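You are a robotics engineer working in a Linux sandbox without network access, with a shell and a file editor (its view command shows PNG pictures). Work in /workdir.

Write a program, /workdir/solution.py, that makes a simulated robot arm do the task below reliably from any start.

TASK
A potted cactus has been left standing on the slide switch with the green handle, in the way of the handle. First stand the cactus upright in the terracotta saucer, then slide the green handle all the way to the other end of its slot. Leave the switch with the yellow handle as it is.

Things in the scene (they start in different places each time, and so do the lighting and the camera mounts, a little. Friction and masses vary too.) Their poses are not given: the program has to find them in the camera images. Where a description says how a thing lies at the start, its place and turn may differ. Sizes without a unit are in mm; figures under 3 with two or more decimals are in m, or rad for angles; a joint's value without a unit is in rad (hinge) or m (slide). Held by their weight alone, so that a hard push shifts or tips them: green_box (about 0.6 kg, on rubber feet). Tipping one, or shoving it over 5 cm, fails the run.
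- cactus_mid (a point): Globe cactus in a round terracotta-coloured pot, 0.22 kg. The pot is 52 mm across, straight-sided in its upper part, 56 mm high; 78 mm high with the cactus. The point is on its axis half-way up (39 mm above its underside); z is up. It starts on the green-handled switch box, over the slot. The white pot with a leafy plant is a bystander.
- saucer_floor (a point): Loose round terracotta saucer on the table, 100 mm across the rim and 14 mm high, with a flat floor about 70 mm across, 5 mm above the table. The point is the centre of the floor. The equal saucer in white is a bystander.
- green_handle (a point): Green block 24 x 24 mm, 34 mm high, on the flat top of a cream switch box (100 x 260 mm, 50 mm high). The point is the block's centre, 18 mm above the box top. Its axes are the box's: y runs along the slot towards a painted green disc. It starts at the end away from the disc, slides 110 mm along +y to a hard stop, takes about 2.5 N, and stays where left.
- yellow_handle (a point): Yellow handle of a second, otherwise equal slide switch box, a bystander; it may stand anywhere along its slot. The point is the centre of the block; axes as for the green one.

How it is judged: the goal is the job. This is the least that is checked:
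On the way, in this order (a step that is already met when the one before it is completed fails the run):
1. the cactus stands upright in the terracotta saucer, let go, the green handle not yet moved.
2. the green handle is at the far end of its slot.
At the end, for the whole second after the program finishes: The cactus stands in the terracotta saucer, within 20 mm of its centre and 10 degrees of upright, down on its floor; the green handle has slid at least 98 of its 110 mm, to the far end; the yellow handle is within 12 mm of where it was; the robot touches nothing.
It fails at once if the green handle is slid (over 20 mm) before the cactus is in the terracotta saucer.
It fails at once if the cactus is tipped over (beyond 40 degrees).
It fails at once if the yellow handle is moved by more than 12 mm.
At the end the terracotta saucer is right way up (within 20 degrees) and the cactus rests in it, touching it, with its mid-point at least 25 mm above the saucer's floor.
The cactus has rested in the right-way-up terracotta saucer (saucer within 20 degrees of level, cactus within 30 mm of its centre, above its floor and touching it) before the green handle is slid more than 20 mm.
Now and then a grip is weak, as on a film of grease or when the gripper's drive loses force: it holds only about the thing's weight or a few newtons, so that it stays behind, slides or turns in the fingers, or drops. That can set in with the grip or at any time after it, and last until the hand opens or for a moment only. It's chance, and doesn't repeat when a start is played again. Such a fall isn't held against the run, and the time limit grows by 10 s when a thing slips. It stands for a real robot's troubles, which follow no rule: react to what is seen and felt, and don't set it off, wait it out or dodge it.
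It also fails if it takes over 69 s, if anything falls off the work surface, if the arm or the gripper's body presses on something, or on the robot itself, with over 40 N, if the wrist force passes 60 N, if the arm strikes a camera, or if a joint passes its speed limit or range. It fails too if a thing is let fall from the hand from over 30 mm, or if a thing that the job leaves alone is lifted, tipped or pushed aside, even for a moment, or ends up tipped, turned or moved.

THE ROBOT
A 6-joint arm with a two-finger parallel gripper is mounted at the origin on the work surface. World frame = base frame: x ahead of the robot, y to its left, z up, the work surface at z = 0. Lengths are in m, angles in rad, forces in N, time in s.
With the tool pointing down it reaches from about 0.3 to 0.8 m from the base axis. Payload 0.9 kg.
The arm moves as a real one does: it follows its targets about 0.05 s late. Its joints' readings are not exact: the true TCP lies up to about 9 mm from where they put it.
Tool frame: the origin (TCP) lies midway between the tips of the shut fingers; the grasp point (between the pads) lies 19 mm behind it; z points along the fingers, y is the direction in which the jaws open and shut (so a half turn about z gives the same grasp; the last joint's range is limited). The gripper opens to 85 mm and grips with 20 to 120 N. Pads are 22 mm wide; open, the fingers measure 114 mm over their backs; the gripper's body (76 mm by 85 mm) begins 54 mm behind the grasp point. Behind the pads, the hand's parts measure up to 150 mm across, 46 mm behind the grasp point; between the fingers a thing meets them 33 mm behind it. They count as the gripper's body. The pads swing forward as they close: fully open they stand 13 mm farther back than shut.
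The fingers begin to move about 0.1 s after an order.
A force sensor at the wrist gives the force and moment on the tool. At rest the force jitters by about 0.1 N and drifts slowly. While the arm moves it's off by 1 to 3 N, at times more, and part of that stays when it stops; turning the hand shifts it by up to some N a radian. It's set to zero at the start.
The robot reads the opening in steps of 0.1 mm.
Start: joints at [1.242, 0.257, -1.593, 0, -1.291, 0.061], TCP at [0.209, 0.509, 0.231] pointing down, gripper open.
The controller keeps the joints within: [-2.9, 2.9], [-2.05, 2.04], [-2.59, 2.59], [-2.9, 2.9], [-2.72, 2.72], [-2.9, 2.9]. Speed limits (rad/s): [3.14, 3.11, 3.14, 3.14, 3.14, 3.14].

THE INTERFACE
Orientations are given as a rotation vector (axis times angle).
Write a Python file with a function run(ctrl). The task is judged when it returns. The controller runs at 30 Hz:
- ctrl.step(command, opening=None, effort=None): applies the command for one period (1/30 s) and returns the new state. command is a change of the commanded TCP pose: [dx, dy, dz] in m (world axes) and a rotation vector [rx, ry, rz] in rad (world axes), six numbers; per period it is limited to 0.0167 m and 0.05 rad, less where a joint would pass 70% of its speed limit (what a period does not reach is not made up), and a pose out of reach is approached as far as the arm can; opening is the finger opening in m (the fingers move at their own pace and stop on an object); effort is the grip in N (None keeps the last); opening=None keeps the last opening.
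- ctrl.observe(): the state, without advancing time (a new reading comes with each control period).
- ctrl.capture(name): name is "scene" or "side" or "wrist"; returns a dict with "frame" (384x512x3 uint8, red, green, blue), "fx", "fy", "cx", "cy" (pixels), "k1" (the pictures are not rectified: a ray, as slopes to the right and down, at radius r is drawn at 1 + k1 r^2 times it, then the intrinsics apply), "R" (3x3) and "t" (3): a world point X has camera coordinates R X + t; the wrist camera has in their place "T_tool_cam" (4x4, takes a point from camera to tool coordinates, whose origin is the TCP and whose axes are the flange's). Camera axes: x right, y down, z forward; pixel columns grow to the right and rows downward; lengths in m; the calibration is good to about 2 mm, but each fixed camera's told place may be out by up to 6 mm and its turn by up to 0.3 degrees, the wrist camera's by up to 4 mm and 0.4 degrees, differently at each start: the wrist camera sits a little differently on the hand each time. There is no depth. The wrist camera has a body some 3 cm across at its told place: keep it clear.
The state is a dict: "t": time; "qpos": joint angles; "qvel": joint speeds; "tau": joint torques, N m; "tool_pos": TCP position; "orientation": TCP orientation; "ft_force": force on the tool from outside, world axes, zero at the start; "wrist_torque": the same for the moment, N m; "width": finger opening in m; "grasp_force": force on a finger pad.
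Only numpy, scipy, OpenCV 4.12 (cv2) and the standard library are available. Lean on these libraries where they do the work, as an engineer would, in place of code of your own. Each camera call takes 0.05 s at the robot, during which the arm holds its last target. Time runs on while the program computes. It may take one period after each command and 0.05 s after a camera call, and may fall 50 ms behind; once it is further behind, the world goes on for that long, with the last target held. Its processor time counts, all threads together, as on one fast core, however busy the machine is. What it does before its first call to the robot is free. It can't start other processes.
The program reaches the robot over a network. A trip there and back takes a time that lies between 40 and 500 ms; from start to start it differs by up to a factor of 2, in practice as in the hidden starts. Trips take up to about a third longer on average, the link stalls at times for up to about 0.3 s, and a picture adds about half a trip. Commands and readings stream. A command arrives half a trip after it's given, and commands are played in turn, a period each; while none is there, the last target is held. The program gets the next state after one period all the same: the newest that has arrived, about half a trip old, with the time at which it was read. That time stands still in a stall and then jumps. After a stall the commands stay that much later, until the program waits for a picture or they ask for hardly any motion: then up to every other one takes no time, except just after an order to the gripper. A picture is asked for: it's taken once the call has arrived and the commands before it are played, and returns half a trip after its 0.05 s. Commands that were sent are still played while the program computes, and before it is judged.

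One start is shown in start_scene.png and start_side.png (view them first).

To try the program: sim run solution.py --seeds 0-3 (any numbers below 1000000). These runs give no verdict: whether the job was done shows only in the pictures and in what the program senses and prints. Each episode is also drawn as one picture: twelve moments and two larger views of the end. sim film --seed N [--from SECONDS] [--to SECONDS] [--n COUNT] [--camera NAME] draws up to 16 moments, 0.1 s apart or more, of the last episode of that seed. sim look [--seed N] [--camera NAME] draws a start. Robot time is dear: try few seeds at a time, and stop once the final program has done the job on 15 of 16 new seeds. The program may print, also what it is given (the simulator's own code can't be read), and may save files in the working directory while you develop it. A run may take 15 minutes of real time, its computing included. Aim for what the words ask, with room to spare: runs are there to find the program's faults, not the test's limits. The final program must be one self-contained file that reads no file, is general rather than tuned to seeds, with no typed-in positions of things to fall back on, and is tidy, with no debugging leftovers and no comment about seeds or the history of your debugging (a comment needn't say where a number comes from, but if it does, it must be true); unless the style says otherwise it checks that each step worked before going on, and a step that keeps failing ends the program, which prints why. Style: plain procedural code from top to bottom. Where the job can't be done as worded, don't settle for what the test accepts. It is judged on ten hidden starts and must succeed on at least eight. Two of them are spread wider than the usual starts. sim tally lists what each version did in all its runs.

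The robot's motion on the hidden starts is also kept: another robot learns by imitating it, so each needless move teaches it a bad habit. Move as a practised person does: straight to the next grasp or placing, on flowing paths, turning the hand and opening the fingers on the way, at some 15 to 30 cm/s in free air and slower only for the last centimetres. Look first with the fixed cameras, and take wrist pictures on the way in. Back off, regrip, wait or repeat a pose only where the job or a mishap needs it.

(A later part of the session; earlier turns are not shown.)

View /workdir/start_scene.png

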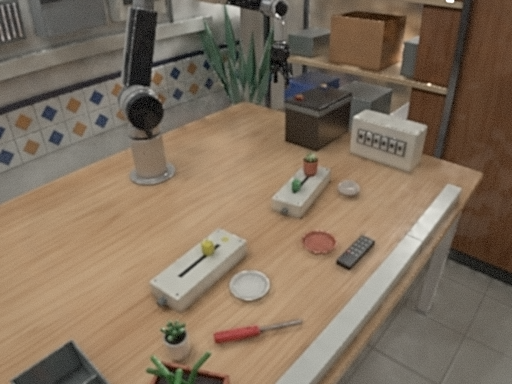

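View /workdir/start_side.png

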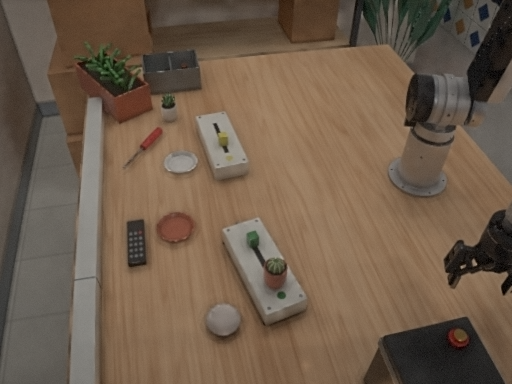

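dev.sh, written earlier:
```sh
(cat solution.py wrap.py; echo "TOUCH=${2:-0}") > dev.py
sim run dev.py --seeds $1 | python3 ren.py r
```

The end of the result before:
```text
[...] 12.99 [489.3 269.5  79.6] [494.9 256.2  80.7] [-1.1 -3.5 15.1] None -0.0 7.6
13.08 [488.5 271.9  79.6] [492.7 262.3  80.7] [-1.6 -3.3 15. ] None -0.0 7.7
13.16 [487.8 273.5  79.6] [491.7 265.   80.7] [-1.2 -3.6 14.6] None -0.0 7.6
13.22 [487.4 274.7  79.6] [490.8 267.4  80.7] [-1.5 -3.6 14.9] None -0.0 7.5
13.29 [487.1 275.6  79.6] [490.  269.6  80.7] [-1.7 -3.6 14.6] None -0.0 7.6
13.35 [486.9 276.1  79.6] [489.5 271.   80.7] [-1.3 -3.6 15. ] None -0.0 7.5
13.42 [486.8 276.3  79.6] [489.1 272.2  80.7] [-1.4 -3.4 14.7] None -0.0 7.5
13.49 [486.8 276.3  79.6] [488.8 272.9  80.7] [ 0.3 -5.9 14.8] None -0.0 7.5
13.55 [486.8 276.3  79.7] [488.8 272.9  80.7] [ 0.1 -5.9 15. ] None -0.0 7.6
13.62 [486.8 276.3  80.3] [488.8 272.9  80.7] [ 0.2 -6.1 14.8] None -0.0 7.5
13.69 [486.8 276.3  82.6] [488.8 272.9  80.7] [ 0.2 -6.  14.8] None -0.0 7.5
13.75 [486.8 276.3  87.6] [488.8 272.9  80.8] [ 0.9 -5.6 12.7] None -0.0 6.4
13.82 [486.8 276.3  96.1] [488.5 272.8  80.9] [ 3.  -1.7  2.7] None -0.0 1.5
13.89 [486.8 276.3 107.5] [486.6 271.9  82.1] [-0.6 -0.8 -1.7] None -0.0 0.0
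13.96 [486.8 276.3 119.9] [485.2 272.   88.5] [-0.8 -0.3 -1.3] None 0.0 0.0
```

```bash
cd /workdir; python3 - <<'E'
s=open('solution.py').read()
s=s.replace("(TRAVEL - 0.004, TRAVEL + 0.003)","(TRAVEL - 0.002, TRAVEL + 0.005)").replace("2 * BUMP","1.5 * BUMP").replace("saucer) < 0.012","saucer) < 0.010").replace("0.03 if delivered","0.05 if delivered")
open('solution.py','w').write(s)
E
sh dev.sh 4-11 | grep -v -e drawn -e printed;  python3 wp.py 4 6 10 11
```

View /workdir/z.png

```text
seed 4: ran (16.02 s, 0.05 s of it while the program computed)
  peaks (forces smoothed over 0.04 s; joint_speed as a share of its limit): {'wrist_N': 19.68, 'joint_speed': 0.19}
    sag 0.0030000000000000027 True
    The cactus stands 1 mm from the saucer's centre.
    contact 0.0037208688930925465
    The green handle is 111 mm along its slot.
    Done.
seed 5: ran (15.91 s, 0.05 s of it while the program computed)
  peaks (forces smoothed over 0.04 s; joint_speed as a share of its limit): {'wrist_N': 26.59, 'joint_speed': 0.17}
    sag 0.0010000000000000009 True
    The cactus stands 2 mm from the saucer's centre.
    contact 0.002115471543107511
    The green handle is 110 mm along its slot.
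    Done.
seed 6: ran (18.92 s, 0.05 s of it while the program computed)
  peaks (forces smoothed over 0.04 s; joint_speed as a share of its limit): {'wrist_N': 31.17, 'joint_speed': 0.26}
    sag 0.0010000000000000009 True
    The cactus stands 3 mm from the saucer's centre.
    contact -0.0016358365629165067
    The green handle is 111 mm along its slot.
    Done.
seed 7: ran (16.69 s, 0.05 s of it while the program computed)
  peaks (forces smoothed over 0.04 s; joint_speed as a share of its limit): {'wrist_N': 42.68, 'joint_speed': 0.28}
    sag 0.0010000000000000009 True
    The cactus stands 3 mm from the saucer's centre.
    contact -0.001762850250304801
    The green handle is 110 mm along its slot.
    Done.
seed 8: ran (15.31 s, 0.05 s of it while the program computed)
  peaks (forces smoothed over 0.04 s; joint_speed as a share of its limit): {'wrist_N': 32.96, 'joint_speed': 0.26}
    sag 0.0010000000000000009 True
    The cactus stands 4 mm from the saucer's centre.
    contact 8.797944192891205e-05
    The green handle is 111 mm along its slot.
    Done.
seed 9: ran (14.48 s, 0.05 s of it while the program computed)
  peaks (forces smoothed over 0.04 s; joint_speed as a share of its limit): {'wrist_N': 31.95, 'joint_speed': 0.28}
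    sag -0.0030000000000000027 True
    The cactus stands 3 mm from the saucer's centre.
    contact -0.0003432164720183206
    The green handle is 110 mm along its slot.
    Done.
seed 10: ran (18.87 s, 0.05 s of it while the program computed)
  peaks (forces smoothed over 0.04 s; joint_speed as a share of its limit): {'wrist_N': 40.98, 'joint_speed': 0.23}
    sag 0.0020000000000000018 True
    The cactus stands 2 mm from the saucer's centre.
    contact 0.0029175074830146974
    The green handle is 111 mm along its slot.
    Done.
seed 11: ran (18.55 s, 0.05 s of it while the program computed)
  peaks (forces smoothed over 0.04 s; joint_speed as a share of its limit): {'wrist_N': 32.22, 'joint_speed': 0.26}
    sag -0.0010000000000000009 True
    The cactus stands 2 mm from the saucer's centre.
    contact 0.0019523470087385447
    The green handle is 111 mm along its slot.
    Done.
8 run
```

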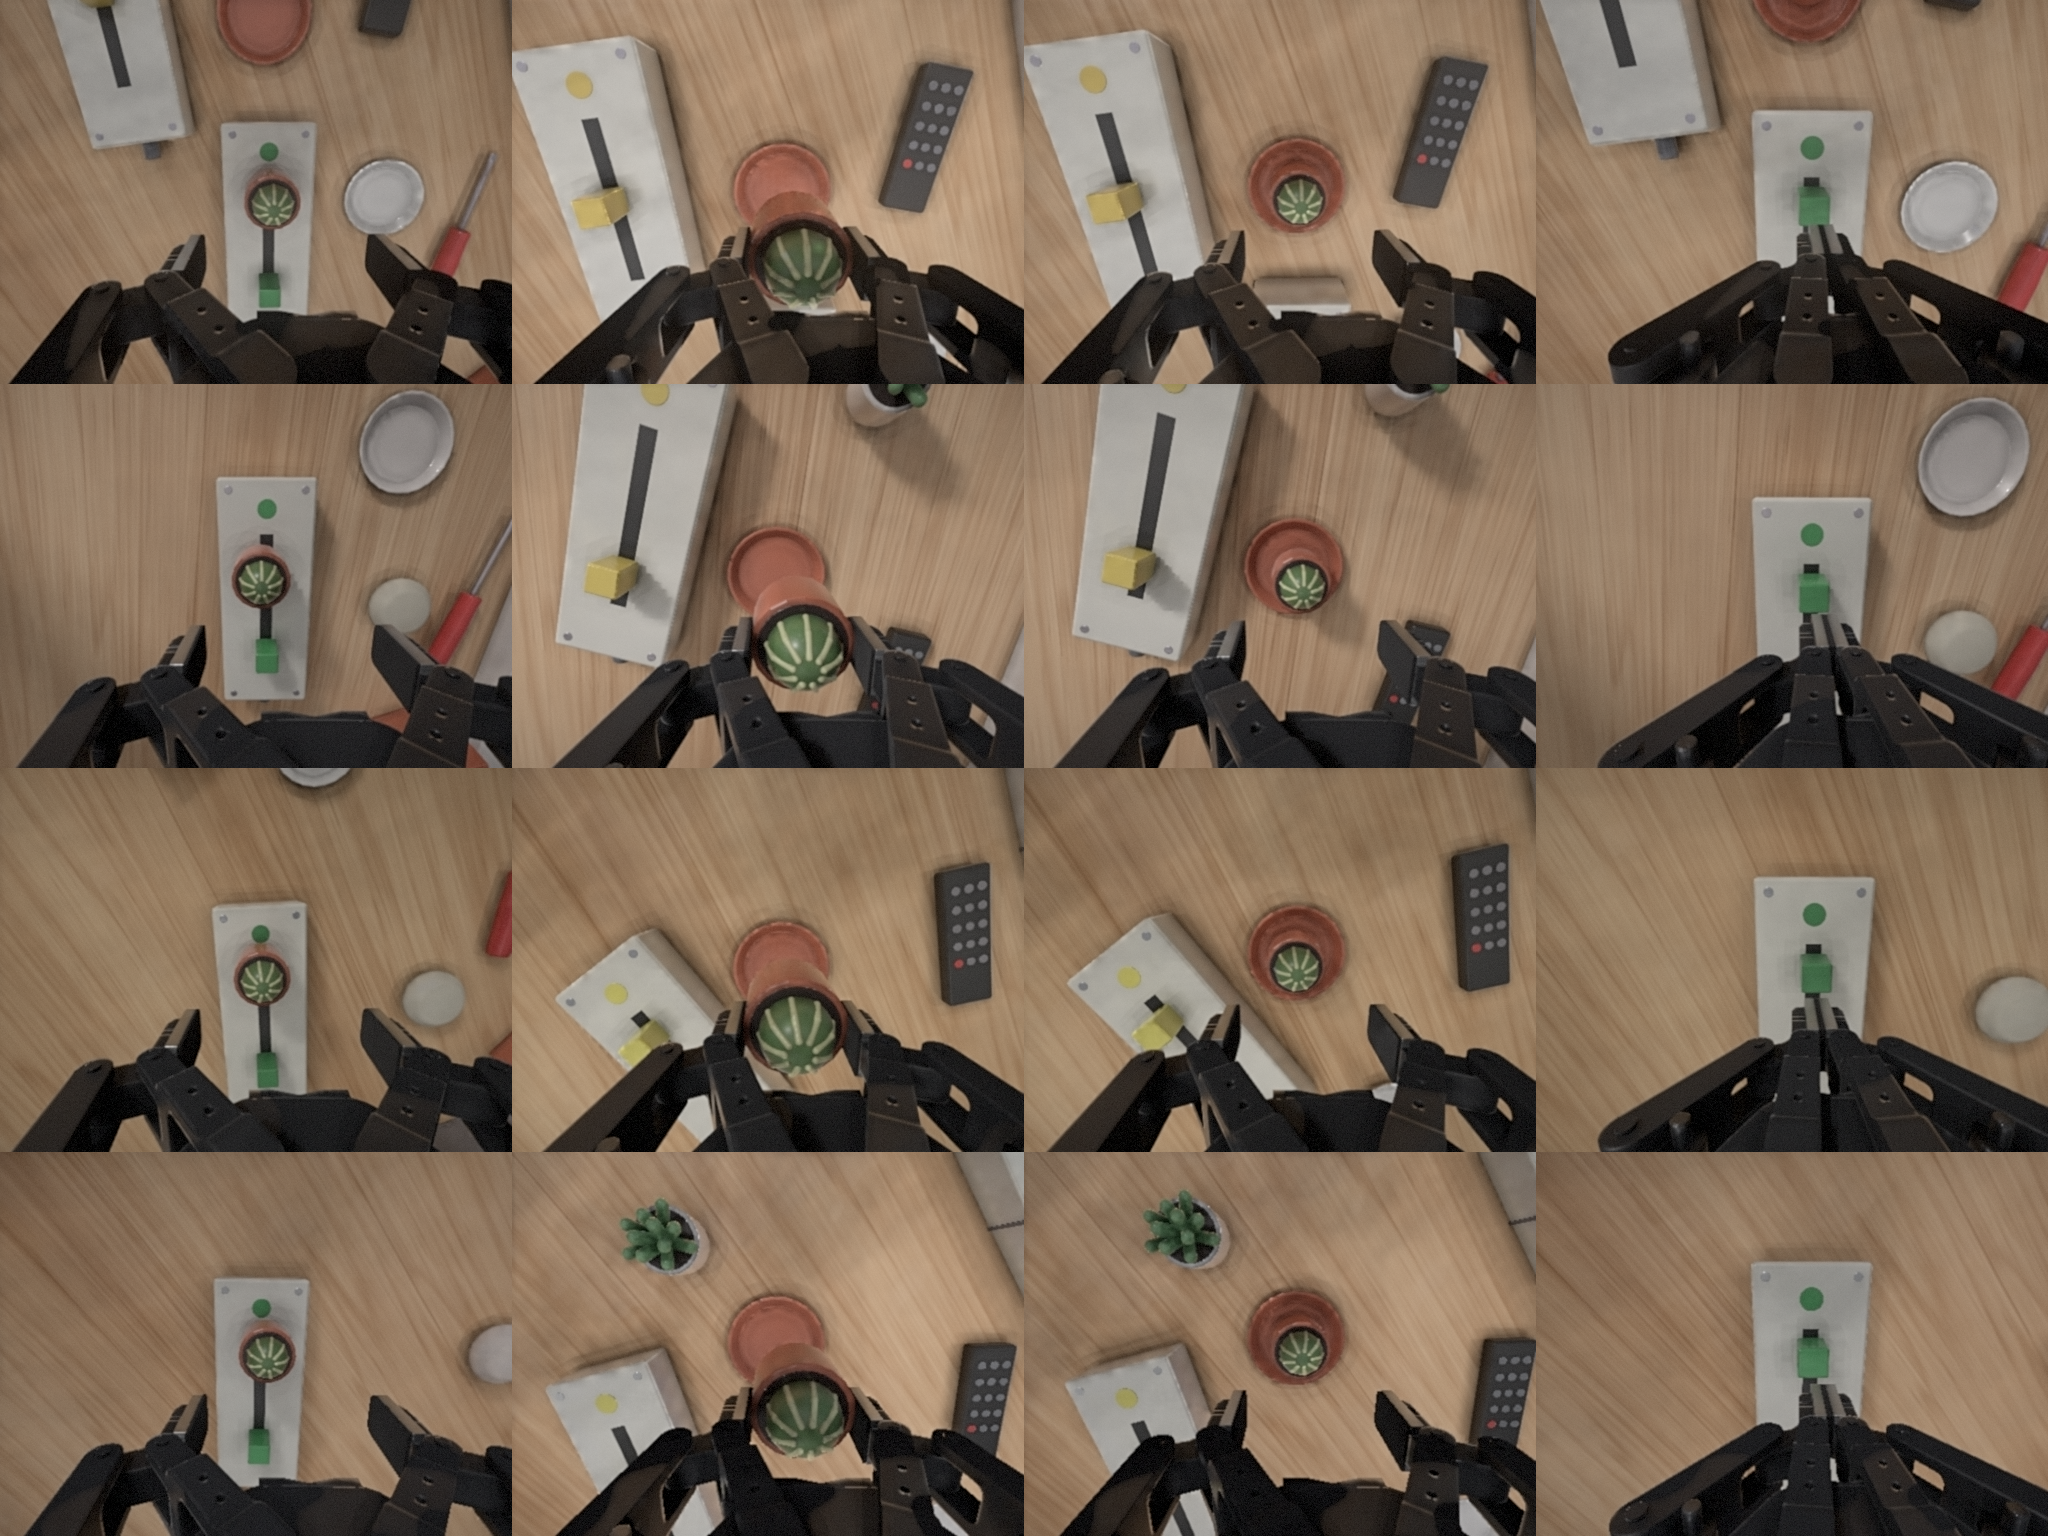

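```bash
cd /workdir; cat > pk.py <<'E'
import pickle,sys,numpy as np
for j in sys.argv[1:]:
    d=pickle.load(open(f'd/r{j}.pkl','rb')); L=d['log']
    t=np.array([s['t'] for c,o,s in L]); F=np.array([s['ft_force'] for c,o,s in L]); f=np.linalg.norm(F,axis=1)
    tp=[s['t'] for v,s in d['pics'][2:]]+[99]
    out=[]
    for a,b in zip(tp,tp[1:]):
        m=np.where((t>a)&(t<b))[0]
        if len(m): i=m[f[m].argmax()]; out.append('%.1fs %.0fN'%(t[i],f[i]))
    m=(t>tp[-3])&(F[:,2]>5); i=np.where(m)[0]
    print(j,'trip %.2f'%(d['pics'][1][1]['t']-d['pics'][0][1]['t']),out,'min press %.1f'%F[i[3]:i[-5],2].min() if len(i)>9 else '')
E
python3 pk.py 4 5 6 7 8 9 10 11; python3 lg.py 7 0 20 1 | awk '1' > l7; python3 lg.py 10 0 20 1 > l10; python3 - <<'E'
import re
for f in('l7','l10'):
    L=open('/workdir/'+f).read().split('\n')[:-1]
    z=[float(re.findall(r'\[(.*?)\]',l)[2].split()[2]) for l in L]; i=z.index(max(z)); print('\n'.join(L[i-22:i+12]));print()
E
```

```text
4 trip 0.16 ['4.9s 21N', '8.7s 12N', '12.3s 20N'] min press 11.2
5 trip 0.15 ['4.2s 13N', '8.5s 12N', '12.0s 27N'] min press 13.8
6 trip 0.14 ['5.6s 13N', '10.1s 12N', '14.9s 32N'] min press 8.8
7 trip 0.21 ['3.8s 16N', '8.3s 15N', '12.7s 44N'] min press 6.5
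8 trip 0.18 ['4.9s 20N', '8.1s 12N', '11.6s 34N'] min press 13.4
9 trip 0.14 ['4.2s 18N', '7.3s 8N', '10.6s 33N'] min press 11.2
10 trip 0.17 ['5.3s 14N', '10.3s 13N', '15.1s 42N'] min press 13.3
11 trip 0.12 ['5.1s 18N', '9.9s 7N', '14.8s 34N'] min press 5.0
11.93 [489.  226.8  77.9] [489.1 227.1  83.3] [ 0.2 -0.  -0. ] 0.0 0.0 0.0
11.93 [489.  226.8  77.5] [489.1 227.1  83.3] [ 0.2 -0.  -0. ] 0.0 0.0 0.0
12.02 [489.  226.8  77.1] [489.1 227.1  82.1] [-0.   0.1 -0.1] 0.0 0.0 0.0
12.05 [489.  226.8  76.7] [489.1 227.1  81.7] [-0.1  0.1 -0.1] 0.0 0.0 0.0
12.08 [489.  226.8  76.3] [489.1 227.1  81.3] [ 0.  -0.1 -0. ] 0.0 0.0 0.0
12.12 [489.  226.8  75.9] [489.1 227.1  80.9] [-0.7 -0.4  4.4] 0.0 0.0 2.4
12.15 [489.  226.8  75.5] [489.1 227.1  80.8] [-1.5 -0.8 10.3] 0.0 0.0 5.4
12.18 [489.  226.8  75.5] [489.2 227.1  80.8] [-2.2 -0.9 12. ] None 0.0 6.1
12.22 [489.  226.8  75.4] [489.2 227.1  80.8] [-2.8 -1.4 13.7] None 0.0 6.8
12.25 [489.  227.   75.4] [489.2 227.1  80.8] [-3.8 -1.7 16.5] None 0.0 8.1
12.28 [488.9 227.3  75.4] [489.3 227.1  80.7] [-4.6 -1.6 19.3] None 0.0 9.7
12.32 [488.9 227.9  75.5] [489.3 227.1  80.7] [-5.6 -1.8 22.5] None 0.0 11.2
12.35 [488.8 228.7  75.6] [489.4 227.1  80.6] [-6.6 -2.2 25.3] None 0.0 12.6
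12.38 [488.7 229.9  75.7] [489.4 227.1  80.6] [-7.6 -2.1 28.2] None 0.0 14.0
12.42 [488.6 231.4  75.9] [489.5 227.1  80.5] [-8.3 -2.5 31.1] None 0.0 15.4
12.45 [488.4 233.2  76.1] [489.5 227.1  80.5] [-9.4 -2.7 34. ] None 0.0 16.9
12.48 [488.2 235.3  76.3] [489.5 227.1  80.5] [-10.2  -2.8  36.5] None 0.0 18.2
12.52 [488.  237.6  76.6] [489.6 227.1  80.5] [-10.8  -2.9  38.8] None 0.0 19.4
12.55 [487.8 240.1  76.9] [489.6 227.1  80.4] [-11.   -3.   39.2] None 0.0 19.5
12.58 [487.6 242.7  77.2] [489.6 227.1  80.4] [-11.   -3.1  39.1] None 0.0 19.5
12.62 [487.3 245.4  77.4] [489.6 227.1  80.4] [-10.8  -3.   39.2] None 0.0 19.5
12.65 [487.1 248.   77.7] [489.6 227.1  80.4] [-10.8  -2.9  39.9] None 0.0 19.8
12.68 [486.9 250.7  78. ] [489.6 227.2  80.4] [-10.8  -3.6  42.1] None 0.0 21.0
12.72 [486.6 253.3  78.4] [489.6 227.8  80.4] [-11.7  -3.9  41.1] None 0.0 20.4
12.75 [486.4 256.   78.7] [489.5 228.9  80.4] [-12.2  -4.2  40.3] None 0.0 20.0
12.78 [486.2 258.6  79. ] [489.4 230.4  80.4] [-13.   -4.1  39.9] None 0.0 19.8
12.82 [485.9 261.3  79.3] [489.3 232.3  80.4] [-11.8  -4.3  37.8] None 0.0 18.8
12.85 [485.7 263.9  79.6] [489.1 234.5  80.5] [-11.4  -3.8  35. ] None 0.0 17.7
12.88 [485.4 266.6  79.8] [488.8 236.9  80.5] [-11.   -3.8  33.9] None 0.0 16.7
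12.91 [485.2 269.3  80.1] [488.7 238.8  80.5] [-10.1  -3.4  32.3] None 0.0 15.9
12.95 [485.  271.9  80.3] [488.4 242.1  80.6] [-9.1 -3.6 29.6] None 0.0 14.7
12.98 [484.7 274.6  80.4] [488.1 244.7  80.6] [-8.  -3.5 27.7] None 0.0 13.7
13.02 [484.5 277.2  80.6] [487.9 247.4  80.6] [-6.6 -3.7 25.5] None 0.0 12.7
13.05 [484.3 279.9  80.7] [487.6 250.1  80.6] [-6.3 -3.6 23. ] None 0.0 11.6

14.39 [ 455.4 -333.    78.8] [ 455.5 -333.    82.7] [-0.3 -0.  -0.1] 0.0 0.0 0.0
14.43 [ 455.4 -333.    78.4] [ 455.6 -333.    82.1] [-0.2 -0.  -0.3] 0.0 0.0 0.0
14.47 [ 455.4 -333.    78. ] [ 455.6 -333.    81.8] [ 0.  -0.3 -0.1] 0.0 0.0 0.0
14.49 [ 455.4 -333.    77.6] [ 455.7 -333.1   81.6] [-0.2 -0.2 -0. ] 0.0 0.0 0.0
14.53 [ 455.4 -333.    77.2] [ 455.7 -333.1   81.3] [-0.2 -0.2  0.2] 0.0 0.0 0.0
14.56 [ 455.4 -333.    76.8] [ 455.8 -333.1   81.1] [-0.2  0.1  0.1] 0.0 0.0 0.0
14.59 [ 455.4 -333.    76.4] [ 455.8 -333.2   80.8] [-1.2  0.4  6.6] 0.0 0.0 3.4
14.62 [ 455.5 -333.    76.3] [ 455.8 -333.2   80.8] [-1.9  0.6 10.6] None 0.0 5.4
14.66 [ 455.5 -333.    76.3] [ 455.8 -333.2   80.7] [-2.8  1.2 12.8] None 0.0 6.3
14.70 [ 455.5 -332.8   76.2] [ 455.8 -333.2   80.7] [-3.7  1.6 15. ] None 0.0 7.6
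14.73 [ 455.7 -332.5   76.2] [ 455.9 -333.2   80.7] [-4.2  2.  18.1] None 0.0 9.0
14.77 [ 455.9 -332.    76.3] [ 455.9 -333.3   80.6] [-5.3  2.6 20.7] None 0.0 10.5
14.80 [ 456.2 -331.2   76.3] [ 455.9 -333.3   80.6] [-5.8  2.9 23.4] None 0.0 11.8
14.83 [ 456.7 -330.1   76.4] [ 456.  -333.3   80.5] [-6.6  3.3 26.2] None 0.0 13.1
14.86 [ 457.3 -328.8   76.6] [ 456.  -333.3   80.5] [-6.7  3.3 27.1] None 0.0 13.6
14.90 [ 458.  -327.1   76.7] [ 456.  -333.3   80.5] [-6.8  3.5 27.2] None 0.0 13.6
14.93 [ 458.8 -325.2   76.9] [ 456.  -333.3   80.5] [-7.2  3.3 27.1] None 0.0 13.6
14.96 [ 459.8 -323.    77. ] [ 456.  -333.3   80.5] [-8.   2.1 27.4] None 0.0 13.7
15.00 [ 460.7 -320.7   77.2] [ 456.1 -333.1   80.5] [-9.3  0.9 27. ] None 0.0 13.6
15.03 [ 461.8 -318.3   77.3] [ 456.3 -332.8   80.5] [-10.1   1.2  27.8] None 0.0 14.0
15.07 [ 462.8 -315.9   77.5] [ 456.8 -331.8   80.4] [-11.6   1.6  34.3] None 0.0 17.1
15.10 [ 463.9 -313.4   77.7] [ 457.4 -330.7   80.4] [-12.9   2.3  38.9] None -0.0 19.6
15.13 [ 464.9 -311.    78. ] [ 458.1 -329.2   80.4] [-14.1   2.4  39.5] None -0.0 19.8
15.16 [ 466.  -308.5   78.3] [ 458.7 -327.8   80.4] [-13.8   2.4  38.8] None -0.0 19.5
15.19 [ 467.  -306.1   78.6] [ 459.5 -325.7   80.4] [-13.2   2.3  36.9] None -0.0 18.5
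15.22 [ 468.1 -303.6   78.8] [ 460.5 -323.3   80.4] [-11.7   1.4  34.9] None 0.0 17.4
15.27 [ 469.1 -301.2   79.1] [ 461.7 -320.1   80.5] [-10.2   1.   31.9] None 0.0 16.3
15.30 [ 470.2 -298.7   79.3] [ 462.8 -317.6   80.5] [-10.1   0.5  30.3] None 0.0 15.5
15.33 [ 471.3 -296.3   79.5] [ 463.9 -315.    80.5] [-9.3  0.2 29.1] None 0.0 14.7
15.37 [ 472.3 -293.8   79.6] [ 465.  -312.4   80.6] [-8.3 -0.1 27.6] None 0.0 13.7
15.40 [ 473.4 -291.4   79.8] [ 466.  -309.9   80.6] [-8.  -0.  25.4] None 0.0 12.8
15.43 [ 474.4 -288.9   79.9] [ 467.1 -307.4   80.6] [-7.4 -0.5 24.4] None 0.0 12.0
15.47 [ 475.5 -286.5   80. ] [ 468.1 -304.9   80.6] [-7.2 -0.4 23. ] None 0.0 11.4
15.49 [ 476.5 -284.    80.1] [ 468.9 -303.    80.7] [-6.7 -0.5 21.9] None 0.0 10.9
```

```bash
cd /workdir; python3 lg.py 11 14.2 16.6 2; echo; python3 lg.py 7 13 14.8 2
```

```text
14.22 [ 324.6 -302.3   80. ] [ 325.2 -302.2   82.4] [-0.2  0.   0.3] 0.0 0.0 0.0
14.28 [ 324.6 -302.3   79.2] [ 325.2 -302.1   81.6] [-0.1  0.3  0.3] 0.0 0.0 0.0
14.35 [ 324.6 -302.3   78.7] [ 325.2 -302.2   81. ] [-1.8  1.1 14.9] None 0.0 7.5
14.42 [ 324.8 -302.1   78.7] [ 325.2 -302.3   80.9] [-2.6  2.3 19.9] None 0.0 9.9
14.48 [ 325.3 -301.4   78.8] [ 325.2 -302.3   80.9] [-2.7  2.5 20.1] None 0.0 9.9
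14.55 [ 326.5 -299.8   78.9] [ 325.2 -302.3   80.9] [-3.3  1.7 20.3] None 0.0 9.9
14.62 [ 328.5 -297.1   79. ] [ 325.5 -302.    80.9] [-5.7  0.5 18.7] None 0.0 9.3
14.68 [ 331.2 -293.6   79.1] [ 326.9 -300.4   80.9] [-7.9  1.7 20.6] None -0.0 9.9
14.75 [ 334.3 -289.5   79.3] [ 329.2 -297.6   80.8] [-9.5  3.5 26.3] None -0.0 13.1
14.82 [ 337.5 -285.3   79.6] [ 332.  -293.9   80.8] [-10.    3.9  30.7] None -0.0 15.2
14.88 [ 340.7 -281.    79.9] [ 335.2 -289.7   80.8] [-10.3   4.4  30.2] None -0.0 14.9
14.95 [ 343.9 -276.7   80.3] [ 338.5 -285.3   80.8] [-8.8  2.9 27.2] None -0.0 13.3
15.02 [ 347.1 -272.5   80.5] [ 341.7 -280.9   80.9] [-8.2  2.2 23.7] None -0.0 11.7
15.08 [ 350.3 -268.2   80.7] [ 345.  -276.6   80.9] [-7.9  1.5 21.5] None -0.0 10.6
15.15 [ 353.6 -264.    80.8] [ 348.2 -272.3   80.9] [-7.7  1.6 20.6] None -0.0 10.0
15.22 [ 356.8 -259.7   81. ] [ 351.4 -268.    81. ] [-7.8  1.5 18.9] None 0.0 9.6
15.28 [ 360.  -255.5   81. ] [ 354.6 -263.7   81. ] [-6.8  0.6 18.6] None 0.0 9.2
15.35 [ 363.2 -251.2   81.1] [ 357.8 -259.5   81. ] [-6.   0.5 17.8] None 0.0 8.9
15.42 [ 366.4 -246.9   81.2] [ 360.9 -255.1   81. ] [-4.5 -1.1 16.5] None 0.0 8.5
15.48 [ 369.6 -242.7   81.2] [ 364.  -250.8   81. ] [-2.4 -2.8 15.4] None 0.0 7.8
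15.55 [ 372.8 -238.4   81.2] [ 367.2 -246.5   81. ] [ 0.  -3.8 14.2] None 0.0 7.2
15.62 [ 376.1 -234.2   81.1] [ 370.3 -242.2   81. ] [ 0.9 -4.4 12.7] None 0.0 6.2
15.68 [ 379.3 -229.9   81. ] [ 373.5 -238.    81.1] [ 1.9 -5.1  7.1] None -0.0 3.4
15.75 [ 382.4 -225.8   80.8] [ 376.4 -233.6   81.2] [ 0.4 -5.3  5. ] None -0.0 2.3
15.81 [ 385.3 -221.9   80.6] [ 379.1 -229.8   81.2] [ 1.4 -5.2  5.4] None -0.0 2.4
15.88 [ 387.8 -218.6   80.3] [ 382.3 -225.7   81.1] [ 0.6 -5.2  7.7] None -0.0 3.7
15.95 [ 389.8 -216.    80.2] [ 385.6 -221.6   81.1] [ 0.3 -3.3 10.8] None -0.0 5.3
16.02 [ 391.2 -214.1   80.1] [ 387.9 -218.5   81. ] [-0.6 -2.9 12.9] None -0.0 6.2
16.08 [ 392.3 -212.7   80. ] [ 389.8 -216.2   81. ] [-1.4 -2.  13.7] None -0.0 6.8
16.15 [ 393.  -211.7   80. ] [ 390.8 -214.9   81. ] [-6.8 -8.1 15.1] None -0.0 7.4
16.22 [ 393.5 -211.    80. ] [ 391.2 -214.5   81. ] [-7.4 -8.4 16.6] None -0.0 8.3
16.28 [ 393.8 -210.7   80. ] [ 391.7 -213.9   81. ] [-6.6 -8.3 15.8] None -0.0 7.9
16.35 [ 393.9 -210.5   80. ] [ 392.1 -213.5   81. ] [-6.2 -7.9 15.9] None -0.0 7.7
16.42 [ 393.9 -210.5   80. ] [ 392.3 -213.2   81. ] [-6.5 -7.7 15.3] None -0.0 7.7
16.48 [ 393.9 -210.5   80. ] [ 392.4 -213.2   81. ] [-6.6 -7.9 15.4] None -0.0 7.7
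16.54 [ 393.9 -210.5   80.7] [ 392.4 -213.2   81. ] [-6.6 -8.1 15.4] None -0.0 7.7

13.05 [484.3 279.9  80.7] [487.6 250.1  80.6] [-6.3 -3.6 23. ] None 0.0 11.6
13.12 [483.8 285.2  80.9] [487.2 255.3  80.7] [-4.8 -3.6 19.4] None 0.0 9.5
13.18 [483.3 290.5  81. ] [486.7 260.5  80.7] [-3.  -3.2 15.3] None 0.0 7.7
13.25 [482.8 295.8  81. ] [486.2 265.7  80.8] [-1.7 -2.9 12.4] None 0.0 6.2
13.32 [482.4 301.1  80.9] [485.8 270.9  80.8] [-0.4 -3.9  9.5] None 0.0 5.1
13.38 [481.9 306.4  80.8] [485.4 276.1  80.8] [-0.4 -3.8  8.5] None 0.0 4.4
13.45 [481.4 311.8  80.6] [484.9 281.3  80.8] [ 0.8 -3.3  7.9] None 0.0 3.9
13.52 [481.  317.1  80.5] [484.5 286.6  80.8] [ 0.3 -3.4  7.2] None 0.0 3.7
13.58 [480.5 322.3  80.3] [484.1 291.9  80.8] [ 1.1 -3.5  7.3] None 0.0 3.8
13.65 [480.1 327.1  80.1] [483.7 297.2  80.8] [ 0.3 -3.8  7.7] None 0.0 4.0
13.72 [479.7 331.2  80. ] [483.3 302.5  80.8] [ 0.1 -3.4  8. ] None 0.0 4.4
13.78 [479.4 334.4  79.8] [482.9 307.9  80.8] [ 0.3 -3.3  9.6] None 0.0 4.8
13.85 [479.2 336.8  79.7] [482.6 313.2  80.7] [ 0.2 -3.1 10. ] None 0.0 5.2
13.92 [479.1 338.5  79.6] [482.2 318.5  80.7] [ 0.1 -3.4 11. ] None 0.0 5.7
13.98 [478.9 339.8  79.5] [481.8 323.6  80.7] [-0.3 -2.8 12.2] None 0.0 6.2
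14.05 [478.9 340.6  79.4] [481.5 328.1  80.7] [-0.7 -3.3 13.1] None 0.0 6.7
14.12 [478.8 341.1  79.4] [481.2 331.7  80.6] [-1.2 -2.6 14.1] None 0.0 7.1
14.18 [478.8 341.3  79.4] [481.  334.3  80.6] [-1.3 -3.  14.9] None 0.0 7.3
14.25 [478.8 341.3  79.4] [480.9 336.1  80.6] [-0.7 -6.2 15.7] None 0.0 7.7
14.32 [478.8 341.3  79.5] [480.9 336.1  80.6] [-0.8 -8.6 17.3] None 0.0 8.6
14.38 [478.8 341.3  80.1] [480.9 336.2  80.6] [ -0.6 -10.4  17.9] None 0.0 9.0
14.45 [478.8 341.3  82.3] [480.9 336.3  80.6] [ -0.7 -11.2  18. ] None 0.0 9.2
14.52 [478.8 341.3  87.2] [480.9 336.3  80.6] [ -1.  -11.5  18.4] None 0.0 9.2
14.58 [478.8 341.3  95.4] [480.9 336.2  80.6] [ -0.5 -11.1  17.6] None 0.0 8.7
14.65 [478.8 341.3 106.5] [480.8 336.3  80.7] [ 0.4 -7.4 11.3] None 0.0 5.6
14.72 [478.8 341.3 118.9] [480.4 336.5  80.9] [ 0.6 -0.  -0.3] None -0.0 0.0
14.78 [478.8 341.3 129.4] [478.3 336.7  83.9] [-0.8 -0.1 -1.6] None 0.0 0.0
```

```bash
cd /workdir; cat > ed2.py <<'E'
exec(open('ed.py').read().split("rep('then push")[0])
rep('PRESS_FORCE = 15 ','PRESS_FORCE = 18 ')
rep('PRESS_GAIN = 1.2e-5         # m per N and period\n','PRESS_GAIN = 8e-6           # m per N and period\nLEAD = 0.003                # how far a creeping command may run ahead of the measured height\n')
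rep('0.08, 0.012','0.08, 0.015')
rep('def work_fingers(','''def creep_down(ctrl, hand, bottom, stop):
    """Sink until stop(state); returns that state, or None at the bottom.

    The command stays within LEAD of the newest reading, which bounds the contact force whatever the link's delay.
    """
    state = ctrl.observe()
    for _ in range(round(10 / DT)):
        if stop(state):
            return state
        if state["tool_pos"][2] < bottom:
            break
        sink = np.clip(hand[2] - state["tool_pos"][2] + LEAD, 0, CREEP * DT)
        state = ctrl.step([0, 0, -sink, 0, 0, 0])
        hand[2] -= sink
    return None


def work_fingers(''')
fn('set_down','''
def set_down(ctrl, hand, goal, doubt):
    """Lower the pot until it is borne, which may be up to doubt above the goal, and let go."""
    borne, held = pressed(ctrl, UP, 3.5), ctrl.observe()["width"]
    legs = [(height(goal, goal[2] + doubt + 0.020), LOWER), (height(goal, goal[2] + doubt), NEAR)]
    move(ctrl, hand, legs, stop=lambda s: borne(s) or s["width"] < held - 0.003)
    creep_down(ctrl, hand, goal[2] - 0.008, lambda s: borne(s) or s["width"] < EMPTY)
    work_fingers(ctrl, RELEASE, lambda s: s["width"] > POT_WIDTH + 0.006)
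''')
rep('''    legs = [(height(hand, hand[2] + 0.010), NEAR), (height(hand, top), CARRY), (np.r_[saucer, top, yaw], CARRY)]
''','''    lookout = np.r_[saucer - 0.020 * unit(yaw), top, yaw]    # from here the pot hides less of the saucer
    legs = [(height(hand, hand[2] + 0.010), NEAR), (height(hand, top), CARRY), (lookout, CARRY)]
''')
rep('0.005 + max(sag, 0)','0.003 + max(sag, 0)')
rep('''        free = ctrl.observe()["ft_force"][2]
        legs = [(height(start, high), FAST), (height(start, top + 0.020), LOWER),
                (height(start, top + 0.005), NEAR), (height(start, top - 0.008), CREEP)]
        if move(ctrl, hand, legs, SHUT, pressed(ctrl, UP, 5)):
''','''        free, touching = ctrl.observe()["ft_force"][2], pressed(ctrl, UP, 5)
        legs = [(height(start, high), FAST), (height(start, top + 0.020), LOWER), (height(start, top + 0.003), NEAR)]
        if move(ctrl, hand, legs, SHUT, pressed(ctrl, UP, BUMP)) is None and creep_down(ctrl, hand, top - 0.008, touching):
''')
open('solution.py','w').write(s)
E
python3 ed2.py; grep -n "move(ctrl, hand, legs, SHUT" -B4 -A12 solution.py
```

```text
415-    for _ in range(TRIES):
416-        start = np.r_[switch[:2] + travel * ahead, top, yaw]
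417-        free, touching = ctrl.observe()["ft_force"][2], pressed(ctrl, UP, 5)
418-        legs = [(height(start, high), FAST), (height(start, top + 0.020), LOWER), (height(start, top + 0.003), NEAR)]
419:        if move(ctrl, hand, legs, SHUT, pressed(ctrl, UP, BUMP)) is None and creep_down(ctrl, hand, top - 0.008, touching):
420-            print("contact", ctrl.observe()["tool_pos"][2] - top)
421-            slow, end = (hand + np.r_[max(x - travel, 0) * ahead, 0, 0] for x in (TRAVEL - 0.002, TRAVEL + 0.005))
422-            move(ctrl, hand, [(slow, NEAR), (end, 2 * CREEP)], stop=pressed(ctrl, np.r_[-ahead, 0], 1.5 * BUMP),
423-                 ramp=0.5, press_from=free)
424-        move(ctrl, hand, [(height(hand, top + 0.008), NEAR), (height(hand, high), CARRY)])
425-        switch, travel = handle_travel(look(ctrl, "wrist"), switch)
426-        if switch is None:
427-            return "the green handle and its disc aren't seen where they should be"
428-        print(f"The green handle is {1000 * travel:.0f} mm along its slot.")
429-        if travel > TRAVEL - 0.004:
430-            return None
431-    return f"the green handle isn't at the end of its slot after {TRIES} tries"
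```

```bash
cd /workdir; cat > ed3.py <<'E'
exec(open('ed.py').read().split("rep('then push")[0])
fn('set_down','''
def set_down(ctrl, hand, goal, doubt):
    """Lower the pot until it is borne, which may be up to doubt above the goal, and let go."""
    bumped, touching, held = pressed(ctrl, UP, BUMP), pressed(ctrl, UP, 3.5), ctrl.observe()["width"]
    near = goal[2] + doubt + 0.020
    legs = [(height(goal, near), LOWER), (height(goal, goal[2] + doubt), NEAR)]
    move(ctrl, hand, legs, stop=lambda s: bumped(s) or s["width"] < held - 0.003)
    creep_down(ctrl, hand, goal[2] - 0.008,
               lambda s: bumped(s) or s["width"] < EMPTY or (touching(s) and s["tool_pos"][2] < near))
    work_fingers(ctrl, RELEASE, lambda s: s["width"] > POT_WIDTH + 0.006)
''')
rep('''        if move(ctrl, hand, legs, SHUT, pressed(ctrl, UP, BUMP)) is None and creep_down(ctrl, hand, top - 0.008, touching):
''','''        move(ctrl, hand, legs, SHUT, pressed(ctrl, UP, BUMP))
        contact = creep_down(ctrl, hand, top - 0.010, touching)
        if contact and contact["tool_pos"][2] < top + 0.012:
''')
rep('[(height(hand, top + 0.008), NEAR), (height(hand, high), CARRY)]','[(height(hand, hand[2] + 0.010), NEAR), (height(hand, high), CARRY)]')
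open('solution.py','w').write(s)
E
python3 ed3.py; sh dev.sh 7,10,12-17 | grep -v -e drawn -e printed; python3 pk.py 7 10 12 13 14 15 16 17;python3 lg.py 7 6.8 9 2; python3 lg.py 7 11 13 2
```

```text
seed 7: ran (17.0 s, 0.06 s of it while the program computed)
  peaks (forces smoothed over 0.04 s; joint_speed as a share of its limit): {'wrist_N': 29.67, 'joint_speed': 0.28}
    sag 0.0030000000000000027 True
    The cactus stands 3 mm from the saucer's centre.
    contact -0.0017932564659882688
    The green handle is 111 mm along its slot.
    Done.
seed 10: ran (18.76 s, 0.06 s of it while the program computed)
  peaks (forces smoothed over 0.04 s; joint_speed as a share of its limit): {'wrist_N': 32.84, 'joint_speed': 0.23}
    sag 0.0030000000000000027 True
    The cactus stands 5 mm from the saucer's centre.
    contact 0.002813819888280958
    The green handle is 111 mm along its slot.
    Done.
seed 12: ran (15.31 s, 0.05 s of it while the program computed)
  peaks (forces smoothed over 0.04 s; joint_speed as a share of its limit): {'wrist_N': 27.13, 'joint_speed': 0.24}
    sag -0.0010000000000000009 True
    The cactus stands 1 mm from the saucer's centre.
    contact -0.003450243226860314
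    The green handle is 112 mm along its slot.
    Done.
seed 13: ran (16.03 s, 0.05 s of it while the program computed)
  peaks (forces smoothed over 0.04 s; joint_speed as a share of its limit): {'wrist_N': 29.1, 'joint_speed': 0.25}
    sag 0.0040000000000000036 True
    The cactus stands 4 mm from the saucer's centre.
    contact -0.0020279727010999032
    The green handle is 111 mm along its slot.
    Done.
seed 14: ran (16.32 s, 0.06 s of it while the program computed)
  peaks (forces smoothed over 0.04 s; joint_speed as a share of its limit): {'wrist_N': 30.42, 'joint_speed': 0.31}
    sag -0.0020000000000000018 True
    The cactus stands 1 mm from the saucer's centre.
    contact -0.0005641096290891767
    The green handle is 110 mm along its slot.
    Done.
seed 15: ran (17.01 s, 0.06 s of it while the program computed)
  peaks (forces smoothed over 0.04 s; joint_speed as a share of its limit): {'wrist_N': 25.66, 'joint_speed': 0.22}
    sag -0.0020000000000000018 True
    The cactus stands 4 mm from the saucer's centre.
    contact -0.0025630681477669115
    The green handle is 110 mm along its slot.
    Done.
seed 16: ran (17.07 s, 0.05 s of it while the program computed)
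  peaks (forces smoothed over 0.04 s; joint_speed as a share of its limit): {'wrist_N': 30.53, 'joint_speed': 0.34}
    sag -0.0020000000000000018 True
    The cactus stands 0 mm from the saucer's centre.
    contact -0.0011191143987972635
    The green handle is 111 mm along its slot.
    Done.
seed 17: ran (16.46 s, 0.06 s of it while the program computed)
  peaks (forces smoothed over 0.04 s; joint_speed as a share of its limit): {'wrist_N': 27.8, 'joint_speed': 0.31}
    sag 0.0010000000000000009 True
    The cactus stands 1 mm from the saucer's centre.
    contact -0.0017273683508798598
    The green handle is 111 mm along its slot.
    Done.
8 run
7 trip 0.21 ['3.8s 16N', '8.5s 5N', '13.1s 30N'] min press 16.9
10 trip 0.17 ['5.3s 14N', '10.3s 13N', '15.0s 34N'] min press 14.9
12 trip 0.18 ['4.2s 18N', '7.9s 19N', '11.4s 28N'] min press 17.9
13 trip 0.16 ['3.7s 13N', '8.1s 7N', '12.2s 30N'] min press 16.8
14 trip 0.18 ['4.1s 19N', '8.5s 13N', '12.2s 31N'] min press 16.6
15 trip 0.15 ['4.6s 18N', '8.8s 12N', '13.1s 27N'] min press 17.9
16 trip 0.19 ['3.5s 24N', '8.9s 13N', '13.1s 31N'] min press 17.5
17 trip 0.16 ['4.6s 20N', '8.8s 11N', '12.7s 28N'] min press 15.6
6.85 [676.8 -45.9 129.2] [677.6 -48.8 137.7] [ 0.1 -0.1 -1.8] None 50.3 38.0
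6.92 [675.8 -43.9 120.7] [677.8 -48.1 137.6] [-0.3 -0.2 -1.1] None 50.3 38.0
6.97 [674.7 -41.6 111.1] [678.9 -46.9 135.5] [-0.1 -0.3  0.5] None 50.3 38.0
7.05 [673.6 -39.3 101.4] [678.  -44.7 127.5] [-0.9  0.3 -0.4] None 50.3 38.0
7.12 [672.5 -37.1  91.7] [676.3 -42.3 117.2] [-0.3  0.  -1.6] None 50.3 38.0
7.19 [671.4 -34.8  82.1] [674.2 -39.4 104.5] [-0.2 -0.  -1.7] None 50.3 38.0
7.24 [670.3 -32.6  72.7] [673.  -37.6  96.5] [-0.2  0.1 -1.6] None 50.3 38.0
7.32 [669.5 -31.   64.3] [671.7 -34.9  85.2] [ 0.1  0.5 -1.6] None 50.3 38.0
7.38 [669.1 -30.2  57.4] [670.6 -32.7  75.7] [ 0.2  0.7 -2.2] None 50.3 38.0
7.45 [669.  -30.   51.6] [669.6 -30.8  66.7] [-0.3  0.  -2.4] None 50.3 38.0
7.52 [669.  -29.9  46.8] [668.9 -29.6  59.2] [-0.4  0.3 -2.2] None 50.3 38.0
7.58 [669.  -29.9  43.5] [668.8 -29.3  53.2] [-0.3  0.2 -2. ] None 50.3 38.0
7.65 [669.  -29.9  42. ] [669.  -29.3  48.3] [ 0.4  0.4 -2.5] None 50.3 38.0
7.72 [669.  -29.9  41.7] [669.  -29.3  44.4] [ 0.1  0.1 -2.5] None 50.3 38.0
7.78 [669.  -29.9  41.2] [668.9 -29.3  42.2] [ 0.3  0.2 -2.7] None 50.3 38.0
7.85 [669.  -29.9  40.2] [668.9 -29.3  41.7] [ 0.1  0.3 -2. ] None 50.3 38.0
7.92 [669.  -29.9  39.2] [669.1 -29.3  41.8] [-0.1  0.2 -1.7] None 50.3 38.0
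7.98 [669.  -29.9  38.8] [669.6 -29.3  41.6] [ 0.  -0.  -1.7] None 50.3 38.0
8.05 [669.  -29.9  38.3] [669.6 -29.3  40.8] [-0.1  0.1 -1.6] None 50.3 38.0
8.12 [669.  -29.9  37.3] [669.3 -29.3  39.7] [-0.5  0.2 -2.3] None 50.3 38.0
8.18 [669.  -29.9  36.3] [669.1 -29.3  39.1] [-0.3 -0.1 -2.2] None 50.3 38.0
8.25 [669.  -29.9  35.8] [669.3 -29.3  38.4] [-0.1 -0.2 -2.1] None 50.3 38.0
8.32 [669.  -29.9  34.9] [669.4 -29.3  37.6] [-0.3 -1.4  3.2] None 50.3 38.6
8.38 [669.  -29.9  34.9] [669.6 -29.3  37.2] [ 0.2 -1.2  3.9] 0.07 50.3 39.1
8.44 [669.  -29.9  34.9] [669.7 -29.3  36.9] [-0.2 -1.   4.4] 0.07 50.3 39.5
8.52 [669.  -29.9  34.9] [669.8 -29.3  36.4] [-0.2 -0.8  4.7] 0.07 50.3 40.2
8.58 [669.  -29.9  34.9] [669.4 -29.3  35.7] [0.  0.2 0.5] 0.07 57.4 0.0
8.65 [669.  -29.9  35. ] [669.  -29.3  35.2] [-0.2  0.  -0. ] 0.07 66.9 0.0
8.72 [669.  -29.9  36.6] [669.  -29.3  35.1] [-0.1 -0.1  0. ] 0.07 70.0 0.0
8.78 [669.  -29.9  42.1] [669.  -29.3  35.1] [-0.2  0.  -0.1] 0.07 70.0 0.0
8.85 [669.  -29.9  52.1] [669.  -29.3  35.1] [-0.2  0.   0.2] 0.07 70.0 0.0
8.92 [669.  -29.9  64.9] [667.7 -29.3  35.8] [ 0.4 -0.2 -1.3] 0.07 70.0 0.0
8.98 [669.  -29.9  78.2] [665.  -29.3  41.7] [-0.1  0.6 -1.7] 0.07 70.0 0.0
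11.00 [490.1 225.3 127.2] [505.4 204.5 139.3] [ 0.7  1.4 -0.1] 0.0 0.0 0.0
11.07 [489.2 226.7 118.2] [497.1 217.2 137.7] [-0.7  1.7  0.4] 0.0 0.0 0.0
11.13 [489.1 226.7 109. ] [492.3 225.3 133.6] [-1.2  1.6  0.4] 0.0 0.0 0.0
11.20 [489.1 226.7 101.3] [490.9 228.2 126.4] [-1.3  0.9  1.4] 0.0 0.0 0.0
11.26 [489.1 226.7  95.1] [490.5 228.1 117.3] [-0.4 -0.1  0.9] 0.0 0.0 0.0
11.33 [489.1 226.7  90.3] [489.5 227.6 105.5] [ 0.1 -0.4 -0.2] 0.0 0.0 0.0
11.37 [489.1 226.7  87.2] [489.2 227.4 101.2] [-0.5  0.5 -1. ] 0.0 0.0 0.0
11.37 [489.1 226.7  85.9] [489.2 227.4 101.2] [-0.5  0.5 -1. ] 0.0 0.0 0.0
11.37 [489.1 226.7  85.7] [489.2 227.4 101.2] [-0.5  0.5 -1. ] 0.0 0.0 0.0
11.37 [489.1 226.7  85.7] [489.2 227.4 101.2] [-0.5  0.5 -1. ] None 0.0 0.0
11.67 [489.1 226.7  85.7] [488.5 227.   89.6] [ 0.1 -0.   0. ] None 0.0 0.0
11.73 [489.1 226.7  85.7] [488.9 227.2  89.6] [-0.4 -0.5  0.1] None 0.0 0.0
11.80 [489.1 226.7  85.7] [489.9 227.8  88.9] [-0.  -0.2  0.2] None 0.0 0.0
11.87 [489.1 226.7  85.2] [489.7 227.5  87.5] [-0.6  0.1 -0.2] None 0.0 0.0
11.93 [489.1 226.7  84.2] [489.5 227.3  87. ] [ 0.1  0.  -0.2] None 0.0 0.0
11.93 [489.1 226.7  84. ] [489.5 227.3  87. ] [ 0.1  0.  -0.2] None 0.0 0.0
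12.07 [489.1 226.7  83.8] [489.6 227.2  86.7] [-0.1  0.1  0.1] None 0.0 0.0
12.13 [489.1 226.7  83.4] [489.6 227.2  85.9] [-0.   0.3  0.3] None 0.0 0.0
12.20 [489.1 226.7  82.4] [489.3 227.1  84.8] [ 0.  -0.  -0.2] None 0.0 0.0
12.27 [489.1 226.7  81.5] [489.2 227.   84.3] [ 0.2  0.  -0.2] None 0.0 0.0
12.33 [489.1 226.7  81.2] [489.3 227.   84. ] [0.3 0.1 0.2] None 0.0 0.0
12.40 [489.1 226.7  80.6] [489.4 227.1  83.1] [-0.3  0.1  0.2] None 0.0 0.0
12.47 [489.1 226.7  79.6] [489.2 227.   82.1] [-0.4 -0.  -0.2] None 0.0 0.0
12.53 [489.1 226.7  78.7] [489.1 227.   81.5] [-0.2  0.   0.2] None 0.0 0.0
12.60 [489.1 226.7  78.3] [489.2 227.   81.1] [ 0.1  0.1 -0. ] None 0.0 0.0
12.67 [489.1 226.7  78. ] [489.3 227.   80.8] [-2.4 -0.2 13.3] None 0.0 6.6
12.73 [489.1 227.   77.9] [489.4 227.   80.7] [-4.2 -0.7 17.1] None 0.0 8.5
12.80 [489.  227.9  77.9] [489.4 227.   80.7] [-4.8 -1.1 18.3] None 0.0 9.0
12.87 [488.8 229.9  77.9] [489.5 227.   80.7] [-5.5 -1.  20.5] None 0.0 10.1
12.93 [488.5 233.2  78. ] [489.5 227.   80.7] [-5.7 -1.1 22.3] None 0.0 11.1
13.00 [488.1 237.6  78.1] [489.5 227.1  80.6] [-6.2 -3.2 28.3] None 0.0 14.1
```

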